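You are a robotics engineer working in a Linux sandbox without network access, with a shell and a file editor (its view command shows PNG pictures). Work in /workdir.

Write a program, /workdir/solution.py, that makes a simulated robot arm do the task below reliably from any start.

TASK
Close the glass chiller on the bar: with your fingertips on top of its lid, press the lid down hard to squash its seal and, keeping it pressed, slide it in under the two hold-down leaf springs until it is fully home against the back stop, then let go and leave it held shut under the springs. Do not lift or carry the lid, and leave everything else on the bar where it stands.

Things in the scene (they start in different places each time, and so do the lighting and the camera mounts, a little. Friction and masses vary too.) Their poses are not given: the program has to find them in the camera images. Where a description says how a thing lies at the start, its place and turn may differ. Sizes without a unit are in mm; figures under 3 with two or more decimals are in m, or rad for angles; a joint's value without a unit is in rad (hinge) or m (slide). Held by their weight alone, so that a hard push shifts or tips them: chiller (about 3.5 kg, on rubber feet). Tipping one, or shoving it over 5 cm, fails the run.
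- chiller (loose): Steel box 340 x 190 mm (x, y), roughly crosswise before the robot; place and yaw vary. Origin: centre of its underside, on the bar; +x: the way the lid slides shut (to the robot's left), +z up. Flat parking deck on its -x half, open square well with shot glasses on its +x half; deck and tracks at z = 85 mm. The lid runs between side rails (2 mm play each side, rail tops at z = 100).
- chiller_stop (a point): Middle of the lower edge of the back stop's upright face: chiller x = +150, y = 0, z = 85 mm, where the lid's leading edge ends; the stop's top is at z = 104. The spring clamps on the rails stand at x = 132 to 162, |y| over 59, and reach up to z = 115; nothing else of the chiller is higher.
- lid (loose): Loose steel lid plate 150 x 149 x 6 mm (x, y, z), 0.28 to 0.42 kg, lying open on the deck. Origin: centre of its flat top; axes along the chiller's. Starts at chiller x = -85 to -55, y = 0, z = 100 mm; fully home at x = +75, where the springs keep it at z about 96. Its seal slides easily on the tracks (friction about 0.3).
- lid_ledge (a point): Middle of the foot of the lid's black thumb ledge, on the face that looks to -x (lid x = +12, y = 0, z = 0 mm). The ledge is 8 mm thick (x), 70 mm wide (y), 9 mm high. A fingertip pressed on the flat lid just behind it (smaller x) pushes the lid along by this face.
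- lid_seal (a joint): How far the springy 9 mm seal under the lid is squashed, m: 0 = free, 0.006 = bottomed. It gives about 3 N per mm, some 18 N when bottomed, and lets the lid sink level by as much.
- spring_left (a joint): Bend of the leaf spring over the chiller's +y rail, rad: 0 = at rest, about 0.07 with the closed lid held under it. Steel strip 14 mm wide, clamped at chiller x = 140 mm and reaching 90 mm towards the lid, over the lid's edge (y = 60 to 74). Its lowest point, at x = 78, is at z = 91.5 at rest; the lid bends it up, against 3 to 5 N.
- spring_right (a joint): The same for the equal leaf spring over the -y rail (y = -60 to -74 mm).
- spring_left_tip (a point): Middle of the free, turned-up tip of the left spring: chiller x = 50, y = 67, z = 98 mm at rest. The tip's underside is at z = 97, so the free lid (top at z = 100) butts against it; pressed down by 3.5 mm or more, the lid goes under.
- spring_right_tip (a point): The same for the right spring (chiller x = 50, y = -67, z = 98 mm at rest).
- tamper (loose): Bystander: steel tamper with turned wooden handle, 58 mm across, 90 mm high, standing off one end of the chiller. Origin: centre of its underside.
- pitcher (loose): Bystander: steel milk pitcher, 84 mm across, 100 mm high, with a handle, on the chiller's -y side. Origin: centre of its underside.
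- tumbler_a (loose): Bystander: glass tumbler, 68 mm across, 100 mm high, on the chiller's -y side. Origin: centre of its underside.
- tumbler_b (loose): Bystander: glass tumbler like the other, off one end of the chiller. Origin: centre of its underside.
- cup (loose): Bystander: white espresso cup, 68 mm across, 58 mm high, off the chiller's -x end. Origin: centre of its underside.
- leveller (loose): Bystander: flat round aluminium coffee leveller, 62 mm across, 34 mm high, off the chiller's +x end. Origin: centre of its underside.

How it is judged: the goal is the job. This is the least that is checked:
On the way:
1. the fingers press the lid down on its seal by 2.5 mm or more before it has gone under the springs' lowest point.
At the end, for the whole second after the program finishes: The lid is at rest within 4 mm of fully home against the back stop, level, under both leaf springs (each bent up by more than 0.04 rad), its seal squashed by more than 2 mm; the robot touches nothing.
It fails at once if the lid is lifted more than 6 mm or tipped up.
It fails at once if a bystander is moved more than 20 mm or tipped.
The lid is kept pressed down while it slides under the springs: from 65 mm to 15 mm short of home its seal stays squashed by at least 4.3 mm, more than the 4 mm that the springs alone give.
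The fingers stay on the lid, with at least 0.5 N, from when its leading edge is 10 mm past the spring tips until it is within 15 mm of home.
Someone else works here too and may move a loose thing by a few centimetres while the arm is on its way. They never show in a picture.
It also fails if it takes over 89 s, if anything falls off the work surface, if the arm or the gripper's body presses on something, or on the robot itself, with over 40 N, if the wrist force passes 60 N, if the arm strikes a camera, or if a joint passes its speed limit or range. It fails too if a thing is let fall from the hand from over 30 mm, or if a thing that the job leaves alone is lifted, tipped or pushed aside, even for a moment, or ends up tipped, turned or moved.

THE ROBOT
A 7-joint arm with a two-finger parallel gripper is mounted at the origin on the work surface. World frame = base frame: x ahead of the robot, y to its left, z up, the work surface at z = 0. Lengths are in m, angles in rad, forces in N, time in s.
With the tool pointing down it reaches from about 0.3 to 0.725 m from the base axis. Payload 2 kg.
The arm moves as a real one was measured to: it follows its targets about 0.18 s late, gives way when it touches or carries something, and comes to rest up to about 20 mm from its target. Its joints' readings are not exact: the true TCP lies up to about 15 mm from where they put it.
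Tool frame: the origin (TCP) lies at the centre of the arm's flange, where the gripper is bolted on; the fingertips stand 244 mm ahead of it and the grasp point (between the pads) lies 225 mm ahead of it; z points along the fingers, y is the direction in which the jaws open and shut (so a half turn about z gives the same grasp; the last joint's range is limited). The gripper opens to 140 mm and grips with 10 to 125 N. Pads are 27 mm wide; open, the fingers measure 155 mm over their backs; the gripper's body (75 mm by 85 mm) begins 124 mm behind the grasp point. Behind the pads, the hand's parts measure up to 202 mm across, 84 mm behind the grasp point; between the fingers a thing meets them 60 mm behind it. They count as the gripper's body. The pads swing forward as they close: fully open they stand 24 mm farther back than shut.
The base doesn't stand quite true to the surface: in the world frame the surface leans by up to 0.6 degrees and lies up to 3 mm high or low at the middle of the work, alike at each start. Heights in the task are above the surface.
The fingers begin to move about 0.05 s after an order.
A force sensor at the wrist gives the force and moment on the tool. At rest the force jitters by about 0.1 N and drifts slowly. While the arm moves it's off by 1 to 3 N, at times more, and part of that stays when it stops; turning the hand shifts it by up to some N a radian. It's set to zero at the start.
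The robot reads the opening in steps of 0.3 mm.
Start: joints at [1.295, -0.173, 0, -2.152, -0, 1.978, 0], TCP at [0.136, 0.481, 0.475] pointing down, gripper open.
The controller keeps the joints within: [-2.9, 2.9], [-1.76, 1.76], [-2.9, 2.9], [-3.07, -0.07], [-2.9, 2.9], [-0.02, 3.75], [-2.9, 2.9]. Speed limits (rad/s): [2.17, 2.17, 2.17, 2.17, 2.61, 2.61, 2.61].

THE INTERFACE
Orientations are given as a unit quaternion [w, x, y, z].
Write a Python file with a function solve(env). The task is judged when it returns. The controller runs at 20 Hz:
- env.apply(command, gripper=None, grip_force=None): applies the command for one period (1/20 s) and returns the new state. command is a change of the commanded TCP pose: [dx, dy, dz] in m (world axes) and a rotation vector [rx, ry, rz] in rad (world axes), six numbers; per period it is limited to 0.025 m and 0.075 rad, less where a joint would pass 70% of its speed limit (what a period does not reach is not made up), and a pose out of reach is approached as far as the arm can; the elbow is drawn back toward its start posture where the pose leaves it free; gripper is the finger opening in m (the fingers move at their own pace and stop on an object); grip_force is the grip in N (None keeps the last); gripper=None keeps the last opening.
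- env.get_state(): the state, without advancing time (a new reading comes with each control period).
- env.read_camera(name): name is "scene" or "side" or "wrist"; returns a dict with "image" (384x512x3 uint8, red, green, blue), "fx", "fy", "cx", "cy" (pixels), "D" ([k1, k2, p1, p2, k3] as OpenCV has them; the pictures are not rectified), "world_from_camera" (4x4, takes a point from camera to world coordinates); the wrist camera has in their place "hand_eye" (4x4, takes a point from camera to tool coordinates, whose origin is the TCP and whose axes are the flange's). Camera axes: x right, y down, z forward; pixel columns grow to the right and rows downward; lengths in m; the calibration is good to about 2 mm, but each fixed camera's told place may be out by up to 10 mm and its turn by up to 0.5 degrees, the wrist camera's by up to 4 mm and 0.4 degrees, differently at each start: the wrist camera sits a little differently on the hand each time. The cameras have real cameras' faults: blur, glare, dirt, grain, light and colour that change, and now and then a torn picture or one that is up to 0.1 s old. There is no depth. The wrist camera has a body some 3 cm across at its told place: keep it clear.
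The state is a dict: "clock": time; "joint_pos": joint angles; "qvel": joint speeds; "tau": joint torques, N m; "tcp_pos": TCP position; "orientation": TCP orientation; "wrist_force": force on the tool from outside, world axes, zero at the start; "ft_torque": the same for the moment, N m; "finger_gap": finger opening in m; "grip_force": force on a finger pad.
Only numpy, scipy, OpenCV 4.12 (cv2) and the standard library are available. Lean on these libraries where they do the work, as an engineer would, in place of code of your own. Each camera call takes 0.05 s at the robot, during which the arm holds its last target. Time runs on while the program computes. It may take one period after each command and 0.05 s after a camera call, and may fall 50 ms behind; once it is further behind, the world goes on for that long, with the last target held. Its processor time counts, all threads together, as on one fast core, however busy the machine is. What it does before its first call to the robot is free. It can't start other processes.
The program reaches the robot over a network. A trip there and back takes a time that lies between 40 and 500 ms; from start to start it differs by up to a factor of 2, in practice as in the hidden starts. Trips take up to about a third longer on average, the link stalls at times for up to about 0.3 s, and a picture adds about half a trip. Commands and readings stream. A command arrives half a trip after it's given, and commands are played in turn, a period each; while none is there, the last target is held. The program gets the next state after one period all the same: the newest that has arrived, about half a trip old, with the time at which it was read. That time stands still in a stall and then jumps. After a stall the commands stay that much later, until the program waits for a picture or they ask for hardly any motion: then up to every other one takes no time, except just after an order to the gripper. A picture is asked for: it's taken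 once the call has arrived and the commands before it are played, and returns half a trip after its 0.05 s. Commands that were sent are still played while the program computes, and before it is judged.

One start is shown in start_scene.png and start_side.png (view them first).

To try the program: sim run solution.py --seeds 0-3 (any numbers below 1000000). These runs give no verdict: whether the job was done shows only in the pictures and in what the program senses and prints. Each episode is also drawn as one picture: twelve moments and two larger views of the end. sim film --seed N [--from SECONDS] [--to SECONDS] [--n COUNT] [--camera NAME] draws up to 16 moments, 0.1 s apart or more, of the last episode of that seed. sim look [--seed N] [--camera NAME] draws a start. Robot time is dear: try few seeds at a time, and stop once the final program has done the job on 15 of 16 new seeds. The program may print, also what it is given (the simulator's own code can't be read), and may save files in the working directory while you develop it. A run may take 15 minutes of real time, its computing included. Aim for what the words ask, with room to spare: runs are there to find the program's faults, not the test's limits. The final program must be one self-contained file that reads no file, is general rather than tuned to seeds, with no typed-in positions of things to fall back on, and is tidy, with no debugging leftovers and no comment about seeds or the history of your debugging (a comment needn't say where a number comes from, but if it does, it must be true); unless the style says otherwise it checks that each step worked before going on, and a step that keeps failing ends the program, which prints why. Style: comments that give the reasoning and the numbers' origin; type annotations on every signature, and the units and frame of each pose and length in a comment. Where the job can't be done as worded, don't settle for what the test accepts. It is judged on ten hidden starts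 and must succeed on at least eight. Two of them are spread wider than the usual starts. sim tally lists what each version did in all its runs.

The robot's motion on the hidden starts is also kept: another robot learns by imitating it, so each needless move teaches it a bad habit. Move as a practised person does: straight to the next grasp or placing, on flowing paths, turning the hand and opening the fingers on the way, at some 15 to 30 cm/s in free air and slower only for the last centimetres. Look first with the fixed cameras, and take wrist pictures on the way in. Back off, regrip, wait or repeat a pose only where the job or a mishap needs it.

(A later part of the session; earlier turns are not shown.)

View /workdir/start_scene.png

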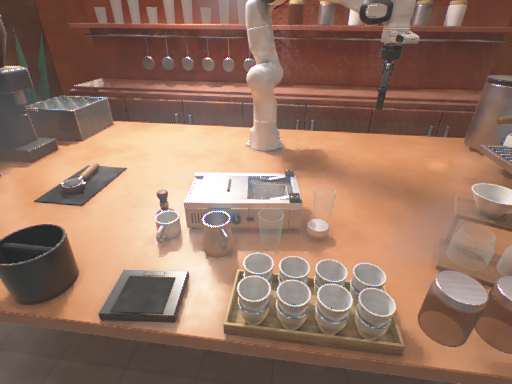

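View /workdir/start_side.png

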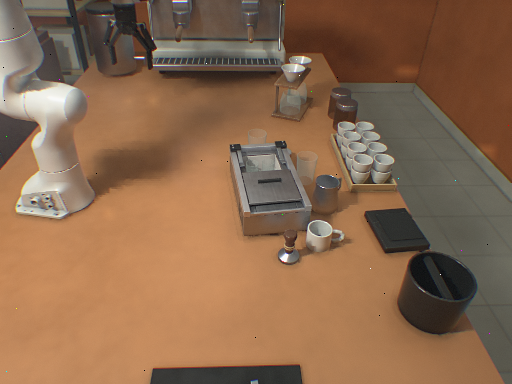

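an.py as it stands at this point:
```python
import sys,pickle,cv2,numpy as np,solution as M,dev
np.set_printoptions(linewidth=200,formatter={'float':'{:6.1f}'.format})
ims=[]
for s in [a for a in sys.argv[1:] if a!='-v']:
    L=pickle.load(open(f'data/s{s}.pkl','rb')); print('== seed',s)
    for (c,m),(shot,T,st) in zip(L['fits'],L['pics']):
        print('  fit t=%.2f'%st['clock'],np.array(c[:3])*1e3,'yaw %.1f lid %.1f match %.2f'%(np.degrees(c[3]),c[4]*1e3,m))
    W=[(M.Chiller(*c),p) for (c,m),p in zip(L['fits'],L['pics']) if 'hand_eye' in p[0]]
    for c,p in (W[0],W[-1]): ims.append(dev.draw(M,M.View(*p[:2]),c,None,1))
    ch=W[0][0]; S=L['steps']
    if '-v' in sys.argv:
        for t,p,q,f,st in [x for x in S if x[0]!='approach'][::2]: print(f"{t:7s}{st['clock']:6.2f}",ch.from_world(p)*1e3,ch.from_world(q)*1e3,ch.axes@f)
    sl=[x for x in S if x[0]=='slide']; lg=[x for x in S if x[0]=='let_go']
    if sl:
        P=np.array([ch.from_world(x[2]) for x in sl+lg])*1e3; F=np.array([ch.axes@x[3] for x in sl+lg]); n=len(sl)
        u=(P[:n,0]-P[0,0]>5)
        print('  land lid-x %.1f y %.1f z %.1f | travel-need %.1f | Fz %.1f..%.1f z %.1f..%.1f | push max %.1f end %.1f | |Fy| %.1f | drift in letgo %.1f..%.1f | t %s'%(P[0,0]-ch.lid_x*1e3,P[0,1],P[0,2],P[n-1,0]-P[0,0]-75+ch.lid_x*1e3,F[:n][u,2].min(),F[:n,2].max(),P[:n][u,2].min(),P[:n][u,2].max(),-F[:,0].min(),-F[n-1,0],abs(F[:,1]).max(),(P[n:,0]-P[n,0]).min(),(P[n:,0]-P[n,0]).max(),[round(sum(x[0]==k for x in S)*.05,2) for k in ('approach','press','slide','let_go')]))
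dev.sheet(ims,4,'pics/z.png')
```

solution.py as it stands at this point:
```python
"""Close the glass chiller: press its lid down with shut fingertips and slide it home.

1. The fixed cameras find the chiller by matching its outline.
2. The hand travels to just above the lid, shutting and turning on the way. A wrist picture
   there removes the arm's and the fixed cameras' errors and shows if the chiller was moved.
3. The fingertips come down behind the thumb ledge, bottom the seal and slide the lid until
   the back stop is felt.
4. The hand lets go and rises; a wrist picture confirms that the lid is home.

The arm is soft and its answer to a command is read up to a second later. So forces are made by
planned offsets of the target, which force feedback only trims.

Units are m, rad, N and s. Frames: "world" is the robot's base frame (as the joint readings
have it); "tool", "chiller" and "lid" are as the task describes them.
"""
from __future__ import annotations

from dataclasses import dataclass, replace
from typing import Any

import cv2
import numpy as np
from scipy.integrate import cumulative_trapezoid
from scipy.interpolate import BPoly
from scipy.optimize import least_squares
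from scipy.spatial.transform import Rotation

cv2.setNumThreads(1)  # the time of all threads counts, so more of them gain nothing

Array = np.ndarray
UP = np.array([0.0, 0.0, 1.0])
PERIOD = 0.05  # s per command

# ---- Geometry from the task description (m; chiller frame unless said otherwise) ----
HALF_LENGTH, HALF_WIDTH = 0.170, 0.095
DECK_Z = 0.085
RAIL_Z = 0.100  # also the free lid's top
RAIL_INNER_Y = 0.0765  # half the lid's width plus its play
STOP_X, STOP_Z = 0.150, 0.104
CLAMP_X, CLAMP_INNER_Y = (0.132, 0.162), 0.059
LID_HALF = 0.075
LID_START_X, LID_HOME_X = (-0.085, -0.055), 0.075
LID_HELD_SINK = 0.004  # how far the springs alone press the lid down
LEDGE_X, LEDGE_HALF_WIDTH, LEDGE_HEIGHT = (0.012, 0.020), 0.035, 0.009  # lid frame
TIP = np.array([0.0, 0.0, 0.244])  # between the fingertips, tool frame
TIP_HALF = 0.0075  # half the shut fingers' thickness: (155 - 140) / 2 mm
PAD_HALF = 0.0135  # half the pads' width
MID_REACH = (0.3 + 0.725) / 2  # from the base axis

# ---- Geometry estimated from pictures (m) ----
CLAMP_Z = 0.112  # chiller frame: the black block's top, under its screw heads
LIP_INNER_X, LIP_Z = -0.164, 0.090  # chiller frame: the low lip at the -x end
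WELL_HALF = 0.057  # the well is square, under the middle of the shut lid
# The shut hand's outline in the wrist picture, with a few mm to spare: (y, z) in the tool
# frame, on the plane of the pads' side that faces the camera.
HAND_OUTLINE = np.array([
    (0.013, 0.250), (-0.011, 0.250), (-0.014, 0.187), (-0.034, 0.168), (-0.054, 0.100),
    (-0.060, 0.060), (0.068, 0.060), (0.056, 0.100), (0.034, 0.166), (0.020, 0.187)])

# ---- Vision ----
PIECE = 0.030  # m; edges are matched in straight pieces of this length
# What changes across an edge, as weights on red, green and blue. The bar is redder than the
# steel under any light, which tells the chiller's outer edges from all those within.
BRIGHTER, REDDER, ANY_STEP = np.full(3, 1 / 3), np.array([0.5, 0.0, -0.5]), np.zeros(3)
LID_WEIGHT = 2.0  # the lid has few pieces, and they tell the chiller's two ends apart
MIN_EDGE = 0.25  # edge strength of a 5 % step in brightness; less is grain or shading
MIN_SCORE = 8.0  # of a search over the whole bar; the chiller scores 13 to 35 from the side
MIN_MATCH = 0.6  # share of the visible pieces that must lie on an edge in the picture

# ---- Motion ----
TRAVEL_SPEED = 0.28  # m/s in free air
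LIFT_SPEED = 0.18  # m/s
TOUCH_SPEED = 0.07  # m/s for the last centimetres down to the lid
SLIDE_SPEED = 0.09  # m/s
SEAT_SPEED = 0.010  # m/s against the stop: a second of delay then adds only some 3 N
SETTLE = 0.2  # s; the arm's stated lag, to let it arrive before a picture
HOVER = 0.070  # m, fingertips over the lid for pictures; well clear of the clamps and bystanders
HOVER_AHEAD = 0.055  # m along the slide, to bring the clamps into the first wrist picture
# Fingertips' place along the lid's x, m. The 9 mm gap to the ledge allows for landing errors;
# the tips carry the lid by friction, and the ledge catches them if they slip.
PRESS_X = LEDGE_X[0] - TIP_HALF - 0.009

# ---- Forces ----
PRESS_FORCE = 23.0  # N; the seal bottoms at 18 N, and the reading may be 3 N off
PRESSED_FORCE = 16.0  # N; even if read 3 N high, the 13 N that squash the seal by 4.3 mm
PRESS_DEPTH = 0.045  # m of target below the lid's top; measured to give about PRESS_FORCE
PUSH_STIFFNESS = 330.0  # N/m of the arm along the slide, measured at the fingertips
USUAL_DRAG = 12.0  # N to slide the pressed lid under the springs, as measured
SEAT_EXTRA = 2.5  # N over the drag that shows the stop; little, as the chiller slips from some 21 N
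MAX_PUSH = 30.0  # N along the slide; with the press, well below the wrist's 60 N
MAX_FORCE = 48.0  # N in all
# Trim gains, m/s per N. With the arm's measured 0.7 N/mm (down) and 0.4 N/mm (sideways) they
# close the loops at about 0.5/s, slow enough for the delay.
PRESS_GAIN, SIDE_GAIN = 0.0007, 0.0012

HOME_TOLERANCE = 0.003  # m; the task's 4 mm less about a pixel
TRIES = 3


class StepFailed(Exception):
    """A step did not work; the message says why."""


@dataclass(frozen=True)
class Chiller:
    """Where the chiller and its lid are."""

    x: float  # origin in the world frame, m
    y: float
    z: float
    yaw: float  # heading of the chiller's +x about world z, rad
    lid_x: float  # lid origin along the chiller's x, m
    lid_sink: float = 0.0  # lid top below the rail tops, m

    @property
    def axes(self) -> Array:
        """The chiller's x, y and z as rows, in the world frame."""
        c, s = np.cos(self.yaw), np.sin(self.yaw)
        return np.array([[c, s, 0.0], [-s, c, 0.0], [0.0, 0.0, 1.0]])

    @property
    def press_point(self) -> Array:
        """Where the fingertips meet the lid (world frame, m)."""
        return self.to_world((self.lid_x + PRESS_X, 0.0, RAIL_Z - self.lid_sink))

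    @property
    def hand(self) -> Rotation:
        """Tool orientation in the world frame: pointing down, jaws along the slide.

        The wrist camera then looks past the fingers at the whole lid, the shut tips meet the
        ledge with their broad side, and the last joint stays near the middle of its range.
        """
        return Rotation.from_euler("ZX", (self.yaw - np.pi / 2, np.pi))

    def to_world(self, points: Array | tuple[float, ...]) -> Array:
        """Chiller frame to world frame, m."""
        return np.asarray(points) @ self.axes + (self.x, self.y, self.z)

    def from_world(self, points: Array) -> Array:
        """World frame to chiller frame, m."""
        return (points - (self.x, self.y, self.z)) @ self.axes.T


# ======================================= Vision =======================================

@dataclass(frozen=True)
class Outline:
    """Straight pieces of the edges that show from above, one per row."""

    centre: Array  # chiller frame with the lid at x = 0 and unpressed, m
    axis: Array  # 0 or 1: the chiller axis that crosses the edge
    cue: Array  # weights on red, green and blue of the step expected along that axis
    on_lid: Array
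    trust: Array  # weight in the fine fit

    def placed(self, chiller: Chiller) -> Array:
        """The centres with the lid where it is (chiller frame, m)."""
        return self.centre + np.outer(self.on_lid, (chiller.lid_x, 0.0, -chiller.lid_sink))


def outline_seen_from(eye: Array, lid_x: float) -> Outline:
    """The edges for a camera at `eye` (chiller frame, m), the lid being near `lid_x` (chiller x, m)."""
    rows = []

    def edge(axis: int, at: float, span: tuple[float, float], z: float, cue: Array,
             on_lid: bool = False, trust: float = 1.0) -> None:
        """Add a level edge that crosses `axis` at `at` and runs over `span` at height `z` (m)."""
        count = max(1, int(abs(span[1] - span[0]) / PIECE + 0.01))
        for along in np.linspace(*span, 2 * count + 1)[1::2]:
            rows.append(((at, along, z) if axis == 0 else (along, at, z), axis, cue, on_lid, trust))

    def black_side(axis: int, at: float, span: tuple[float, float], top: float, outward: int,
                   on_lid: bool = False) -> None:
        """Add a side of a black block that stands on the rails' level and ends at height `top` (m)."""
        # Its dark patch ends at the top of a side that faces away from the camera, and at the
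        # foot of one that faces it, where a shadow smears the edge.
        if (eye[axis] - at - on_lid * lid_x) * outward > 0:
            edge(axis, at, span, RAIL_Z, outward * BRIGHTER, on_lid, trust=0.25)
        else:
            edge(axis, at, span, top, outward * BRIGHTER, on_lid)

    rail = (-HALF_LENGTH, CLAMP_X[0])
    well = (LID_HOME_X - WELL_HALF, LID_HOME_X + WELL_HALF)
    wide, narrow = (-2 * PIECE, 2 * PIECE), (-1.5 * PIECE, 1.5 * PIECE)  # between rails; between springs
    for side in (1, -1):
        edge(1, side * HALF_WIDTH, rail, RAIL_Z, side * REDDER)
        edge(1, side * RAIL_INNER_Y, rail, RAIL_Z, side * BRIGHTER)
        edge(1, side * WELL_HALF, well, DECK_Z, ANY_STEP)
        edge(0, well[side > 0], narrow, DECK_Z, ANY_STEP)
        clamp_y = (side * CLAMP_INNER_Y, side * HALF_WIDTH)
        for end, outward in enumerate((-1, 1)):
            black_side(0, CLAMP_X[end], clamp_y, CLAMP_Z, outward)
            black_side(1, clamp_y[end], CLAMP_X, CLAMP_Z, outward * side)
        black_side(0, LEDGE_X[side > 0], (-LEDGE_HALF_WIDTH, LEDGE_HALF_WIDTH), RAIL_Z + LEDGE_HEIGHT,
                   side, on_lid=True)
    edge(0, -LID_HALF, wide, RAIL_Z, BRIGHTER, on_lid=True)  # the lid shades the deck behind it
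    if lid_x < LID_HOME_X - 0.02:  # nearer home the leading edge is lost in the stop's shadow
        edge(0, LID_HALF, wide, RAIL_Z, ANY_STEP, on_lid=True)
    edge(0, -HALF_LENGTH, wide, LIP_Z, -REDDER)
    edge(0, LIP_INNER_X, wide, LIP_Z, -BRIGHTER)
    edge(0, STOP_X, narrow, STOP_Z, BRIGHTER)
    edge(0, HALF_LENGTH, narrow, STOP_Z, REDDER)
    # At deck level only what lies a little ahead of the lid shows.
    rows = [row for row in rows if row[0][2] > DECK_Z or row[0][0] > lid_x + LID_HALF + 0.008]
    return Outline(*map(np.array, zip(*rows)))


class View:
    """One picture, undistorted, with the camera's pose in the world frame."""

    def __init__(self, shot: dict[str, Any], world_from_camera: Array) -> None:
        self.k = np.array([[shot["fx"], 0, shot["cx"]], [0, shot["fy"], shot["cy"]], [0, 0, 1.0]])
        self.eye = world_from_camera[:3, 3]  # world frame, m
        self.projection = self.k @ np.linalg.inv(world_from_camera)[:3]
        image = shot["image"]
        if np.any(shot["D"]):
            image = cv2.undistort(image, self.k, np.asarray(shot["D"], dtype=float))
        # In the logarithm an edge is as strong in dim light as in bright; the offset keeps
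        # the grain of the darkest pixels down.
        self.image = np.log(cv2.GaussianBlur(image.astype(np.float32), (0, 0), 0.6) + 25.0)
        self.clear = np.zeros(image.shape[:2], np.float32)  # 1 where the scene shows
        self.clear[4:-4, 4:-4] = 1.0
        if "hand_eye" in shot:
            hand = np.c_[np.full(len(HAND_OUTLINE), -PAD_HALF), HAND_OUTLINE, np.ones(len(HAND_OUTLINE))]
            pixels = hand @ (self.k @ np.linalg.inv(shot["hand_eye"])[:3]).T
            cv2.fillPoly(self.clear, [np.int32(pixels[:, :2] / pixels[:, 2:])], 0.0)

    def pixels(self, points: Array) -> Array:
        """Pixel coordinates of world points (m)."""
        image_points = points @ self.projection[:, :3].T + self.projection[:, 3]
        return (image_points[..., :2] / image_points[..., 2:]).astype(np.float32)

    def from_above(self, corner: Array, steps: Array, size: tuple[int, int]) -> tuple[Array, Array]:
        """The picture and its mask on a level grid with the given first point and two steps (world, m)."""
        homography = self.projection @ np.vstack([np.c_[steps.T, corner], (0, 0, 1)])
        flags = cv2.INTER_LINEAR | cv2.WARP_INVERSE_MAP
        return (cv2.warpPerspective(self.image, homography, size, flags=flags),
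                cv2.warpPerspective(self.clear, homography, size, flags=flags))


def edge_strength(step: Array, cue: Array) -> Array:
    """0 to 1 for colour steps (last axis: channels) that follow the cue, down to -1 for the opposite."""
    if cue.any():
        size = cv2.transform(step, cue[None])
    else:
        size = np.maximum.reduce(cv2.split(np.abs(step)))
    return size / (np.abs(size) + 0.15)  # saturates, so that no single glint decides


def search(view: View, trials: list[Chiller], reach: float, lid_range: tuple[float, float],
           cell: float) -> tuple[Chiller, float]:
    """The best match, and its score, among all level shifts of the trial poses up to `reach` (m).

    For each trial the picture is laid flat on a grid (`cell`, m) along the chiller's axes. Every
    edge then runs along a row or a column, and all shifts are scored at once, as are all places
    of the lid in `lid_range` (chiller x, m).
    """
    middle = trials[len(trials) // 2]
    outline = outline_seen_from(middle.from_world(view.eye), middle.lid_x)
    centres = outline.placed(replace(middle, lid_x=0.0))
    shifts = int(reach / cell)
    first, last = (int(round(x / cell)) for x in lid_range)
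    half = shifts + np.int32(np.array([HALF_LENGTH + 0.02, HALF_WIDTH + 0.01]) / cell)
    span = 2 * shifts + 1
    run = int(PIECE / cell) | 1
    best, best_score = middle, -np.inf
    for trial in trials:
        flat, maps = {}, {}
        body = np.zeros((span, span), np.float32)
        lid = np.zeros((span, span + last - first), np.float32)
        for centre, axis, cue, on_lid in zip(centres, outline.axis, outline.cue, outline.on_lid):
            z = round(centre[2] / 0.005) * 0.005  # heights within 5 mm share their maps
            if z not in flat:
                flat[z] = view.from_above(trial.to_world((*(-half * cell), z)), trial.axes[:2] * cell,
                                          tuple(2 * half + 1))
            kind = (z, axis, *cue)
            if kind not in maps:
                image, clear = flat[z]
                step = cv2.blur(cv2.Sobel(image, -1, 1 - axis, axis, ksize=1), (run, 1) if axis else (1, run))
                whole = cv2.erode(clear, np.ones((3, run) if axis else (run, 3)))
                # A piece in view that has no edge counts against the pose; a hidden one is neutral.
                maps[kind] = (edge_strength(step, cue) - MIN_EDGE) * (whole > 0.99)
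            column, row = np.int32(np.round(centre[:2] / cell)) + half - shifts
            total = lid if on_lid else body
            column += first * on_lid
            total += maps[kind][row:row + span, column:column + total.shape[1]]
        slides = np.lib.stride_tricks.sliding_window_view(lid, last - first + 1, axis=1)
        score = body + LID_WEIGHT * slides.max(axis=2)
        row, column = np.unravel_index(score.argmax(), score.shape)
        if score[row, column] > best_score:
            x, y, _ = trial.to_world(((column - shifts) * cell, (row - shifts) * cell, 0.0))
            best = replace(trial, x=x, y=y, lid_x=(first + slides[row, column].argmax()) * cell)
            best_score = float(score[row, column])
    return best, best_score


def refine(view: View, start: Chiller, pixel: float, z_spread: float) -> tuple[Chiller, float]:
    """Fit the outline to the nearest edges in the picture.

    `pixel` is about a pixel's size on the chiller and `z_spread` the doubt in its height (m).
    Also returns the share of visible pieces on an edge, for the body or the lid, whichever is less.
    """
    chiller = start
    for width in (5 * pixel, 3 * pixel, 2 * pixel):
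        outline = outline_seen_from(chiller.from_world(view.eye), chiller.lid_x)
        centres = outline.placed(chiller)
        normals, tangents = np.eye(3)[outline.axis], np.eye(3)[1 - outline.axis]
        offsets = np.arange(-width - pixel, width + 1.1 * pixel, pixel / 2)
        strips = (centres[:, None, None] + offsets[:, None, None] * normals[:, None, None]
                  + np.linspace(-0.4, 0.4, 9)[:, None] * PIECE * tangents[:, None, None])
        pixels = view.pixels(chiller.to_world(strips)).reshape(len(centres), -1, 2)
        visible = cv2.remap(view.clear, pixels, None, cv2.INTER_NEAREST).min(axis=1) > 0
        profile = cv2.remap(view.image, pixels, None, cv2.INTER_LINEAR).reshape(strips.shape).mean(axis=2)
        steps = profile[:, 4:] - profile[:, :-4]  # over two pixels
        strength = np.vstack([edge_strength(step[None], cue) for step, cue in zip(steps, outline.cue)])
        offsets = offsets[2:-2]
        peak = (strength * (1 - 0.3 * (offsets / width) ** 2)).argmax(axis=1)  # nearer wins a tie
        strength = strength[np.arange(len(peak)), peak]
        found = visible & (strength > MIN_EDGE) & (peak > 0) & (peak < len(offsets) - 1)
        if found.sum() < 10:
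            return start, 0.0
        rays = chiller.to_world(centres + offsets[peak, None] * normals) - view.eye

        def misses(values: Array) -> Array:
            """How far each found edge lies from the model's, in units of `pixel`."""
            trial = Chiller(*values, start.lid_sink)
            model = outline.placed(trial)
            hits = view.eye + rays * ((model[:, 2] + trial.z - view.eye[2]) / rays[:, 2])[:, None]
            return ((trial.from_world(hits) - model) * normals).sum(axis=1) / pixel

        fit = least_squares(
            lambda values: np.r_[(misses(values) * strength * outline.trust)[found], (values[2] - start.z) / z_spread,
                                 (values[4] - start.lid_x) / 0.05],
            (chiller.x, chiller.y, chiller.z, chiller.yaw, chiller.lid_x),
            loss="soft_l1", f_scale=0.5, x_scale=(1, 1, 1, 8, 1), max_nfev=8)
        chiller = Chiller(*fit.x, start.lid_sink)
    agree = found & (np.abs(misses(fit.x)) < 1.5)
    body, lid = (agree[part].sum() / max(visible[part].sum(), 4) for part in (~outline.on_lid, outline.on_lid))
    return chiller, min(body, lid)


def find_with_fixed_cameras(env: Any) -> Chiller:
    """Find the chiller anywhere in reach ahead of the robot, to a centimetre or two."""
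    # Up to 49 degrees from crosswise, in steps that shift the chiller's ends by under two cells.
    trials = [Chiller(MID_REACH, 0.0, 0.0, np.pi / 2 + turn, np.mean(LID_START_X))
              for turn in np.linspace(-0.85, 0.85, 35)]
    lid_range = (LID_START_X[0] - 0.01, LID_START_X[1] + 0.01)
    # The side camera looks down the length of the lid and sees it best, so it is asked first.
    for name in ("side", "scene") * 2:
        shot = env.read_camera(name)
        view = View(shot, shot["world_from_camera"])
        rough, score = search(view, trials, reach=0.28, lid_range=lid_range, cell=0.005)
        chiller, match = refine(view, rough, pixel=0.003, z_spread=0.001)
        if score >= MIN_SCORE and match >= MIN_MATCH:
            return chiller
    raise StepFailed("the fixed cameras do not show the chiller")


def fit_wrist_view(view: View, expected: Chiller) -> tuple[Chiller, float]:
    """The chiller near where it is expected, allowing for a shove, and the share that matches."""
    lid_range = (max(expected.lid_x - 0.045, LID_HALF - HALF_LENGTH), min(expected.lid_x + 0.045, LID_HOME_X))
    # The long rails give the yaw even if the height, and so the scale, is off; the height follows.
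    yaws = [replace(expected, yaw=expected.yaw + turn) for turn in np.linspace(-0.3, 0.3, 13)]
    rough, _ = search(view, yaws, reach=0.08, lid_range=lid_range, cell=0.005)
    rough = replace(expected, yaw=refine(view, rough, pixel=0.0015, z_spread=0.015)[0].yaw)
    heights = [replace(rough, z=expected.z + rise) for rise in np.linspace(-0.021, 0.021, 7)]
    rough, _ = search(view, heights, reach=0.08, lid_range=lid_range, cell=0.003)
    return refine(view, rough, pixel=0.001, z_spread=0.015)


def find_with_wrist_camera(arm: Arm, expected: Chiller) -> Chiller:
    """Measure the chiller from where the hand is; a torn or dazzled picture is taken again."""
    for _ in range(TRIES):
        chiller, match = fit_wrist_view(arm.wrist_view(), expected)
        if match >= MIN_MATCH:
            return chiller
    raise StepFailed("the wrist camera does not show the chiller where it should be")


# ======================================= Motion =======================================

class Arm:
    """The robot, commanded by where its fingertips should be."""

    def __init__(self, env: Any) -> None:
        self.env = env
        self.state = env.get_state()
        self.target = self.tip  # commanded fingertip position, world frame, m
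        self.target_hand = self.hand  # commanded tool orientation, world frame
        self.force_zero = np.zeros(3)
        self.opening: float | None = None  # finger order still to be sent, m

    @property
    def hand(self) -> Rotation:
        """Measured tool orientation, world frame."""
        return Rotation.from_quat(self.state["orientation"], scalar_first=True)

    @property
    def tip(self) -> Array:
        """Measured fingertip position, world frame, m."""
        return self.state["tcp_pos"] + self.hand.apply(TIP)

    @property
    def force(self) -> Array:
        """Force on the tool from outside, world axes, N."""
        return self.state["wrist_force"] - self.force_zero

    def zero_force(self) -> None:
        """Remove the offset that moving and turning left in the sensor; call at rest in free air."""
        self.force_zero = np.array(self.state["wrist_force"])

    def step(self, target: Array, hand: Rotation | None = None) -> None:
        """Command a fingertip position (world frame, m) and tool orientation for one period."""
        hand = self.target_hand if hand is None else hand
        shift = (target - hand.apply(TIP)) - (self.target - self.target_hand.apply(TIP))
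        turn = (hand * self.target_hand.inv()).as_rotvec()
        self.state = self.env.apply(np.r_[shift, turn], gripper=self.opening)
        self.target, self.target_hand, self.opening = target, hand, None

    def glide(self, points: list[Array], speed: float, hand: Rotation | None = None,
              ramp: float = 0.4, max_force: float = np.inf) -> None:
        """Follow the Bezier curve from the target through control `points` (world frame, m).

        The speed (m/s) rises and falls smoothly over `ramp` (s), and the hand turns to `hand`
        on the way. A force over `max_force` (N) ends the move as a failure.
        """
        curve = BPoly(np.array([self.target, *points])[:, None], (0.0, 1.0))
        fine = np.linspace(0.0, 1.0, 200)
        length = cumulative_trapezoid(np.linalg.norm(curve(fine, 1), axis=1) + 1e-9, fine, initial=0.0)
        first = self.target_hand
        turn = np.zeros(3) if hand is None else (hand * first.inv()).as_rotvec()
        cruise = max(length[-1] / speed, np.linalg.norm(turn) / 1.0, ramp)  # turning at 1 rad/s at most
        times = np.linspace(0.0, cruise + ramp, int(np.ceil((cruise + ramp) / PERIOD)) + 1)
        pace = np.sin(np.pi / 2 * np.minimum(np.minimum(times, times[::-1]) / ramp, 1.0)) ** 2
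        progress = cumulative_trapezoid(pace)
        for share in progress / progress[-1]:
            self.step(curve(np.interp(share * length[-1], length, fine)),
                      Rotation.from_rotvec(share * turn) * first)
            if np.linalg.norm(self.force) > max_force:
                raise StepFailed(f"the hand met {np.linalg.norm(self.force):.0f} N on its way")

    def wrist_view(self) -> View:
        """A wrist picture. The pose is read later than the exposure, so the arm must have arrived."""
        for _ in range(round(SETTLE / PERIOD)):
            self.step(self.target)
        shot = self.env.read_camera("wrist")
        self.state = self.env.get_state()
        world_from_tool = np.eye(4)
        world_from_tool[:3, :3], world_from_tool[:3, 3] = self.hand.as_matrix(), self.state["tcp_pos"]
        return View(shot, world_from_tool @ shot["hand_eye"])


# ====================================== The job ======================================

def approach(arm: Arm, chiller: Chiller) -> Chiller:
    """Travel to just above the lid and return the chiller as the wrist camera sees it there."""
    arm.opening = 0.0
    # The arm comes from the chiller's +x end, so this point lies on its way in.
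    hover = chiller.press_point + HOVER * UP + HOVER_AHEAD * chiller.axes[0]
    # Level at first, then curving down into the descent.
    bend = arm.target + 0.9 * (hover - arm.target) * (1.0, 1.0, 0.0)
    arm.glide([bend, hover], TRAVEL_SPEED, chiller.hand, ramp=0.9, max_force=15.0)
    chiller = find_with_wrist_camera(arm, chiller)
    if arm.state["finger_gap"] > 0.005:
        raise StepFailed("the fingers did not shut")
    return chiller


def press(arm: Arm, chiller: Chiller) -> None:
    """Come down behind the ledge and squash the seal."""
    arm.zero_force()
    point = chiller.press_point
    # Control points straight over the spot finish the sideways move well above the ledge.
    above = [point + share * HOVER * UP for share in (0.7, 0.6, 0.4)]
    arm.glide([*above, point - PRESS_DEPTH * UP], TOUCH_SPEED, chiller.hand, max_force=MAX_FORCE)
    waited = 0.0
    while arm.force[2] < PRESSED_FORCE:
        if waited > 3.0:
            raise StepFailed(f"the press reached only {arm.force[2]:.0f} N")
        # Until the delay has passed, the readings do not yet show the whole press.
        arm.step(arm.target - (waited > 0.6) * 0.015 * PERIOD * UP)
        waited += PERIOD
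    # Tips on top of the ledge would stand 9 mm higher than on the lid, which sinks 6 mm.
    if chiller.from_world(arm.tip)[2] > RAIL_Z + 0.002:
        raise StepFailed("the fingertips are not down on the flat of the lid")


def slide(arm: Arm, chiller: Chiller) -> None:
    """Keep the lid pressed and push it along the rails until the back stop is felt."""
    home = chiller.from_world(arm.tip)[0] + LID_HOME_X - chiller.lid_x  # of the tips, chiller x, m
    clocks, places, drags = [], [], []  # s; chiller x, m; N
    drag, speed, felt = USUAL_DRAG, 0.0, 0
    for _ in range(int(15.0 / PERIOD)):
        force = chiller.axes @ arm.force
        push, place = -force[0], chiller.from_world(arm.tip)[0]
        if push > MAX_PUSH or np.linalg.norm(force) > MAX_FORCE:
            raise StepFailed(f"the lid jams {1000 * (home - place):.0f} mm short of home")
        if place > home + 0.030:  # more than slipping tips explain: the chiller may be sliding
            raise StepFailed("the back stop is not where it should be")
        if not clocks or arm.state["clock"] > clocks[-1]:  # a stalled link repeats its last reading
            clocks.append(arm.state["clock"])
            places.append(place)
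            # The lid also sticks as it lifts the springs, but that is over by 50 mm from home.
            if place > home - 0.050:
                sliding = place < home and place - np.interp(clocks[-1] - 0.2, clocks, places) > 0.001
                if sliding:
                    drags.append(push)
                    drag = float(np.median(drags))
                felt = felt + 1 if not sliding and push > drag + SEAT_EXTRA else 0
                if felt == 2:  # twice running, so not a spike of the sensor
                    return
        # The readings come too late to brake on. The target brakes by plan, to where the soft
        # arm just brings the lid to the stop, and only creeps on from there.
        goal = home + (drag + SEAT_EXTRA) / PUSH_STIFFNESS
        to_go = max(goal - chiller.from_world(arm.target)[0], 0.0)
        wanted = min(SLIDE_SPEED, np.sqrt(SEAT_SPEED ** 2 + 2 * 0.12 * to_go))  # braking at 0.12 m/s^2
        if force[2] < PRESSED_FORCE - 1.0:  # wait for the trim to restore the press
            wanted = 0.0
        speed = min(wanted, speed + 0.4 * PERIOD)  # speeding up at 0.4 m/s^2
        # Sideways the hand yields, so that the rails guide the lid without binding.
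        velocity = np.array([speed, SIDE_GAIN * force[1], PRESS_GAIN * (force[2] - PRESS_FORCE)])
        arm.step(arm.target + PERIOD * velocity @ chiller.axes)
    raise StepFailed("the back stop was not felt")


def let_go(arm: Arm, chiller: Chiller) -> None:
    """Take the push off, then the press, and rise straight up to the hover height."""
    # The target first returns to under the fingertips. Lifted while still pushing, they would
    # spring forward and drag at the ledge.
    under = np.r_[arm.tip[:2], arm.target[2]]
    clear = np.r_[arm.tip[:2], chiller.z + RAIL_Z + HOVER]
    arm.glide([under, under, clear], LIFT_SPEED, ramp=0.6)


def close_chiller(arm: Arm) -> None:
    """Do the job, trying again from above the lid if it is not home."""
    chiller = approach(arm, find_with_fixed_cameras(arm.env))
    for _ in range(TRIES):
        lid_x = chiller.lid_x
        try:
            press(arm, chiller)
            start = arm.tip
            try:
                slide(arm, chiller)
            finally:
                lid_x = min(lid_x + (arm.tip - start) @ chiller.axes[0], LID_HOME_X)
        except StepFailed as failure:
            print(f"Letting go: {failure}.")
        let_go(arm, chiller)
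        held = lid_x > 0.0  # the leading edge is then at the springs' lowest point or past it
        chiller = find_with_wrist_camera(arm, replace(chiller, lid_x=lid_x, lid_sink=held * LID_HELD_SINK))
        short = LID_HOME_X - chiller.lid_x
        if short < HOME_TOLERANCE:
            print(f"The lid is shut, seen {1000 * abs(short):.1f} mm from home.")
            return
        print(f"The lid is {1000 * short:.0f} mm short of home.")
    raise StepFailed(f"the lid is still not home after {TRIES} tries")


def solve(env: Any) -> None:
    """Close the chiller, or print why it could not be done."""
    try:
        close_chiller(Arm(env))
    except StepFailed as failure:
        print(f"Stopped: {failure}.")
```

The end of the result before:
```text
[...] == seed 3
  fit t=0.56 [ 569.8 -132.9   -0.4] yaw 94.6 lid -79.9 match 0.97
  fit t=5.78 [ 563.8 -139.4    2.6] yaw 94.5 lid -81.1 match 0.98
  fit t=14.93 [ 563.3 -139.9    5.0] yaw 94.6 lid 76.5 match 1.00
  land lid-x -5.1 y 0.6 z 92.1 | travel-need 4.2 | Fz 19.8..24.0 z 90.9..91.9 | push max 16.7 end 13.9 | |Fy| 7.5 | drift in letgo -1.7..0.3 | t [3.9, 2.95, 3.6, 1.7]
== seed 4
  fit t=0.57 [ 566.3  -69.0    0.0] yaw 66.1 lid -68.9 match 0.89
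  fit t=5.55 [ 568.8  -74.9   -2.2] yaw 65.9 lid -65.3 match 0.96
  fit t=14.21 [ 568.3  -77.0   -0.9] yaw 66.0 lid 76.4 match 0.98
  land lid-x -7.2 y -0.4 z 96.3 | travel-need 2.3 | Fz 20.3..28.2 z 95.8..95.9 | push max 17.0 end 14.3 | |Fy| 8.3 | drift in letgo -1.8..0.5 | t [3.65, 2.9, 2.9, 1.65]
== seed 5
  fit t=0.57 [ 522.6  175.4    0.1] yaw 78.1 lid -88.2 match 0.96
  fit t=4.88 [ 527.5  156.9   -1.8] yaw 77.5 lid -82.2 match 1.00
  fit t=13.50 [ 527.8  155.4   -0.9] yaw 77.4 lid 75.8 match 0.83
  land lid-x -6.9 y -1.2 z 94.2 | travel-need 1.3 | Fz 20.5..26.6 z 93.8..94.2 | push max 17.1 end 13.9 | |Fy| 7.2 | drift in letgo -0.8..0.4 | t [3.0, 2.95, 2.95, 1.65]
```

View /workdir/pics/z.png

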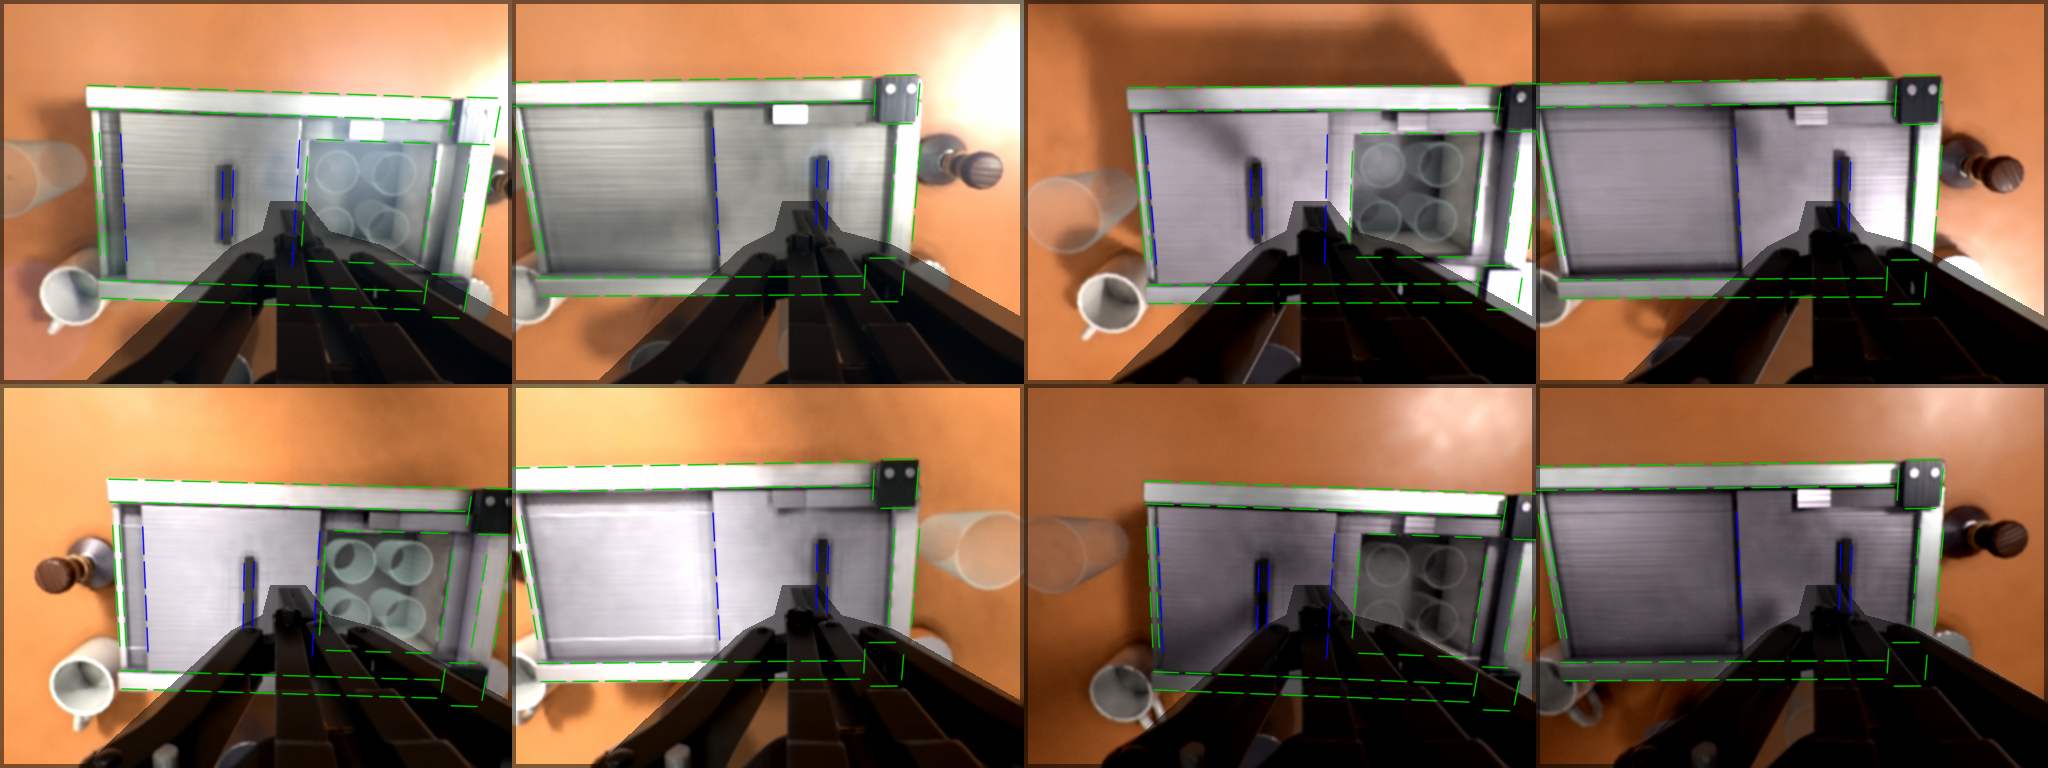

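```bash
cd /workdir; python3 - <<'E'
s=open('solution.py').read()
def rep(a,b):
    global s
    assert s.count(a)==1,a
    s=s.replace(a,b)
a=s.index("    def glide("); b=s.index("        times = np.linspace(")
s=s[:a]+'''    def glide(self, points: list[Array], speed: float, hand: Rotation | None = None, ramp: float = 0.4,
              touch_z: float = 0.0, max_force: float = np.inf) -> None:
        """Follow the Bezier curve from the target through control `points` (world frame, m).

        The speed (m/s) rises and falls smoothly over `ramp` (s), and eases to TOUCH_SPEED 2 cm
        over the height `touch_z` (world frame, m). The hand turns to `hand` on the way. A force
        over `max_force` (N) ends the move as a failure.
        """
        curve = BPoly(np.array([self.target, *points])[:, None], (0.0, 1.0))
        fine = np.linspace(0.0, 1.0, 200)
        speeds = np.interp(curve(fine)[:, 2] - touch_z, (0.02, 0.05), (TOUCH_SPEED, speed))
        # When each point would be reached without the ramps, s.
        due = cumulative_trapezoid(np.linalg.norm(curve(fine, 1), axis=1) / speeds, fine, initial=0.0)
        first = self.target_hand
        turn = np.zeros(3) if hand is None else (hand * first.inv()).as_rotvec()
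        cruise = max(due[-1], np.linalg.norm(turn) / TURN_SPEED, ramp)
'''+s[b:]
rep("""            self.step(curve(np.interp(share * length[-1], length, fine)),
                      Rotation.from_rotvec(share * turn) * first)""","""            self.step(curve(np.interp(share * due[-1], due, fine)), Rotation.from_rotvec(share * turn) * first)""")
rep("LIFT_SPEED = 0.18  # m/s\n","TURN_SPEED = 1.0  # rad/s; the controller allows 1.5\nNEAR_SPEED = 0.18  # m/s for the short moves between the lid and the hover height\n")
rep("LIFT_SPEED","NEAR_SPEED")
rep("arm.glide([*above, point - PRESS_DEPTH * UP], TOUCH_SPEED, chiller.hand, max_force=MAX_FORCE)","arm.glide([*above, point - PRESS_DEPTH * UP], NEAR_SPEED, chiller.hand, touch_z=point[2],\n              max_force=MAX_FORCE)")
rep("2 * 0.12 * to_go))  # braking at 0.12 m/s^2","2 * 0.06 * to_go))  # braking at 0.06 m/s^2")
rep("max_force=15.0","max_force=25.0")
rep('''def slide(arm: Arm, chiller: Chiller) -> None:
    """Keep the lid pressed and push it along the rails until the back stop is felt."""''','''def slide(arm: Arm, chiller: Chiller, extra: float) -> None:
    """Keep the lid pressed and push it along the rails until the stop adds `extra` (N) to the drag."""''')
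rep("push > drag + SEAT_EXTRA","push > drag + extra")
rep("(drag + SEAT_EXTRA)","(drag + extra)")
a=s.index("    for _ in range(TRIES):\n        lid_x"); b=s.index("        held = ")
s=s[:a]+'''    for attempt in range(1, TRIES + 1):
        try:
            press(arm, chiller)
            slide(arm, chiller, attempt * SEAT_EXTRA)  # a lid that stopped short needs a firmer push
        except StepFailed as failure:
            print(f"Letting go: {failure}.")
        lid_x = min(chiller.from_world(arm.tip)[0] - PRESS_X, LID_HOME_X)  # as the fingertips tell it
        let_go(arm, chiller)
'''+s[b:]
rep('''    """Measure the chiller from where the hand is; a torn or dazzled picture is taken again."""
    for _ in range(TRIES):
''','''    """Measure the chiller from where the hand is, if need be with further pictures."""
    for attempt in range(4):
        if attempt == 2:  # not just a torn picture: from higher up more shows, and the glare moves
            arm.glide([arm.target + 0.06 * UP], NEAR_SPEED)
''')
rep("HOME_TOLERANCE = 0.003  # m; the task's 4 mm less about a pixel","HOME_TOLERANCE = 0.0025  # m; the task's 4 mm less the 1.5 mm by which pictures flatter the lid")
open('solution.py','w').write(s)
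E
cat > mis.py <<'E'

# mishap injection, for testing only
_f=find_with_fixed_cameras; _p=press; _n=[0]
def find_with_fixed_cameras(env):
    c=_f(env); return replace(c,x=c.x+.03,y=c.y-.03,yaw=c.yaw+.15)
def press(arm,ch):
    _n[0]+=1
    _p(arm,replace(ch,lid_x=ch.lid_x+.023) if _n[0]==1 else ch)
_s=slide; _m=[0]
def slide(arm,ch,extra):
    _m[0]+=1
    if _m[0]>1: return _s(arm,ch,extra)
    st=arm.step; x0=ch.from_world(arm.tip)[0]
    def step(t,h=None):
        if ch.from_world(t)[0]>x0+.075-ch.lid_x+.026:
            for k in range(20): st(arm.target)
            raise StepFailed('injected stop')
        st(t,h)
    arm.step=step
    try: _s(arm,ch,extra)
    finally: del arm.step
E
cat solution.py mis.py wrap.py > mishap.py; sim run mishap.py --seeds 6 | tee out.txt; mv $(grep -o 'data/r_.*pkl' out.txt) data/s6.pkl; python3 an.py 6; python3 - <<'E'
import pickle,cv2,numpy as np,solution as M,dev
L=pickle.load(open('data/s6.pkl','rb'))
dev.sheet([dev.draw(M,M.View(*p[:2]),M.Chiller(*f[0]),None,2) for f,p in list(zip(L['fits'],L['pics']))[1:]],2,'pics/z.png')
E
```

View /workdir/pics/z.png

```text
seed 6: ran (19.82 s, 0.86 s of it while the program computed)
  peaks (forces smoothed over 0.04 s; joint_speed as a share of its limit): {'wrist_N': 31.19, 'joint_speed': 0.24}
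  printed:
    Letting go: injected stop.
    The lid is 4 mm short of home.
    The lid is shut, seen 2.1 mm from home.
    data/r_1799221823931.pkl
seed 6 drawn, picture: /workdir/pics/film_11_6.png
1 run
== seed 6
  fit t=0.34 [ 573.0   75.5    0.0] yaw 82.6 lid -58.7 match 0.89
  fit t=4.97 [ 567.4   55.2    2.9] yaw 82.8 lid -53.7 match 1.00
  fit t=12.21 [ 568.0   54.2    4.6] yaw 82.8 lid 71.2 match 0.97
  fit t=18.20 [ 567.5   53.7    5.0] yaw 82.8 lid 77.1 match 0.95
  land lid-x 20.7 y -0.4 z 99.3 | travel-need -25.7 | Fz 18.6..29.5 z 89.7..99.0 | push max 17.8 end 15.6 | |Fy| 8.0 | drift in letgo -24.6..0.0 | t [3.45, 3.75, 4.6, 3.25]
```

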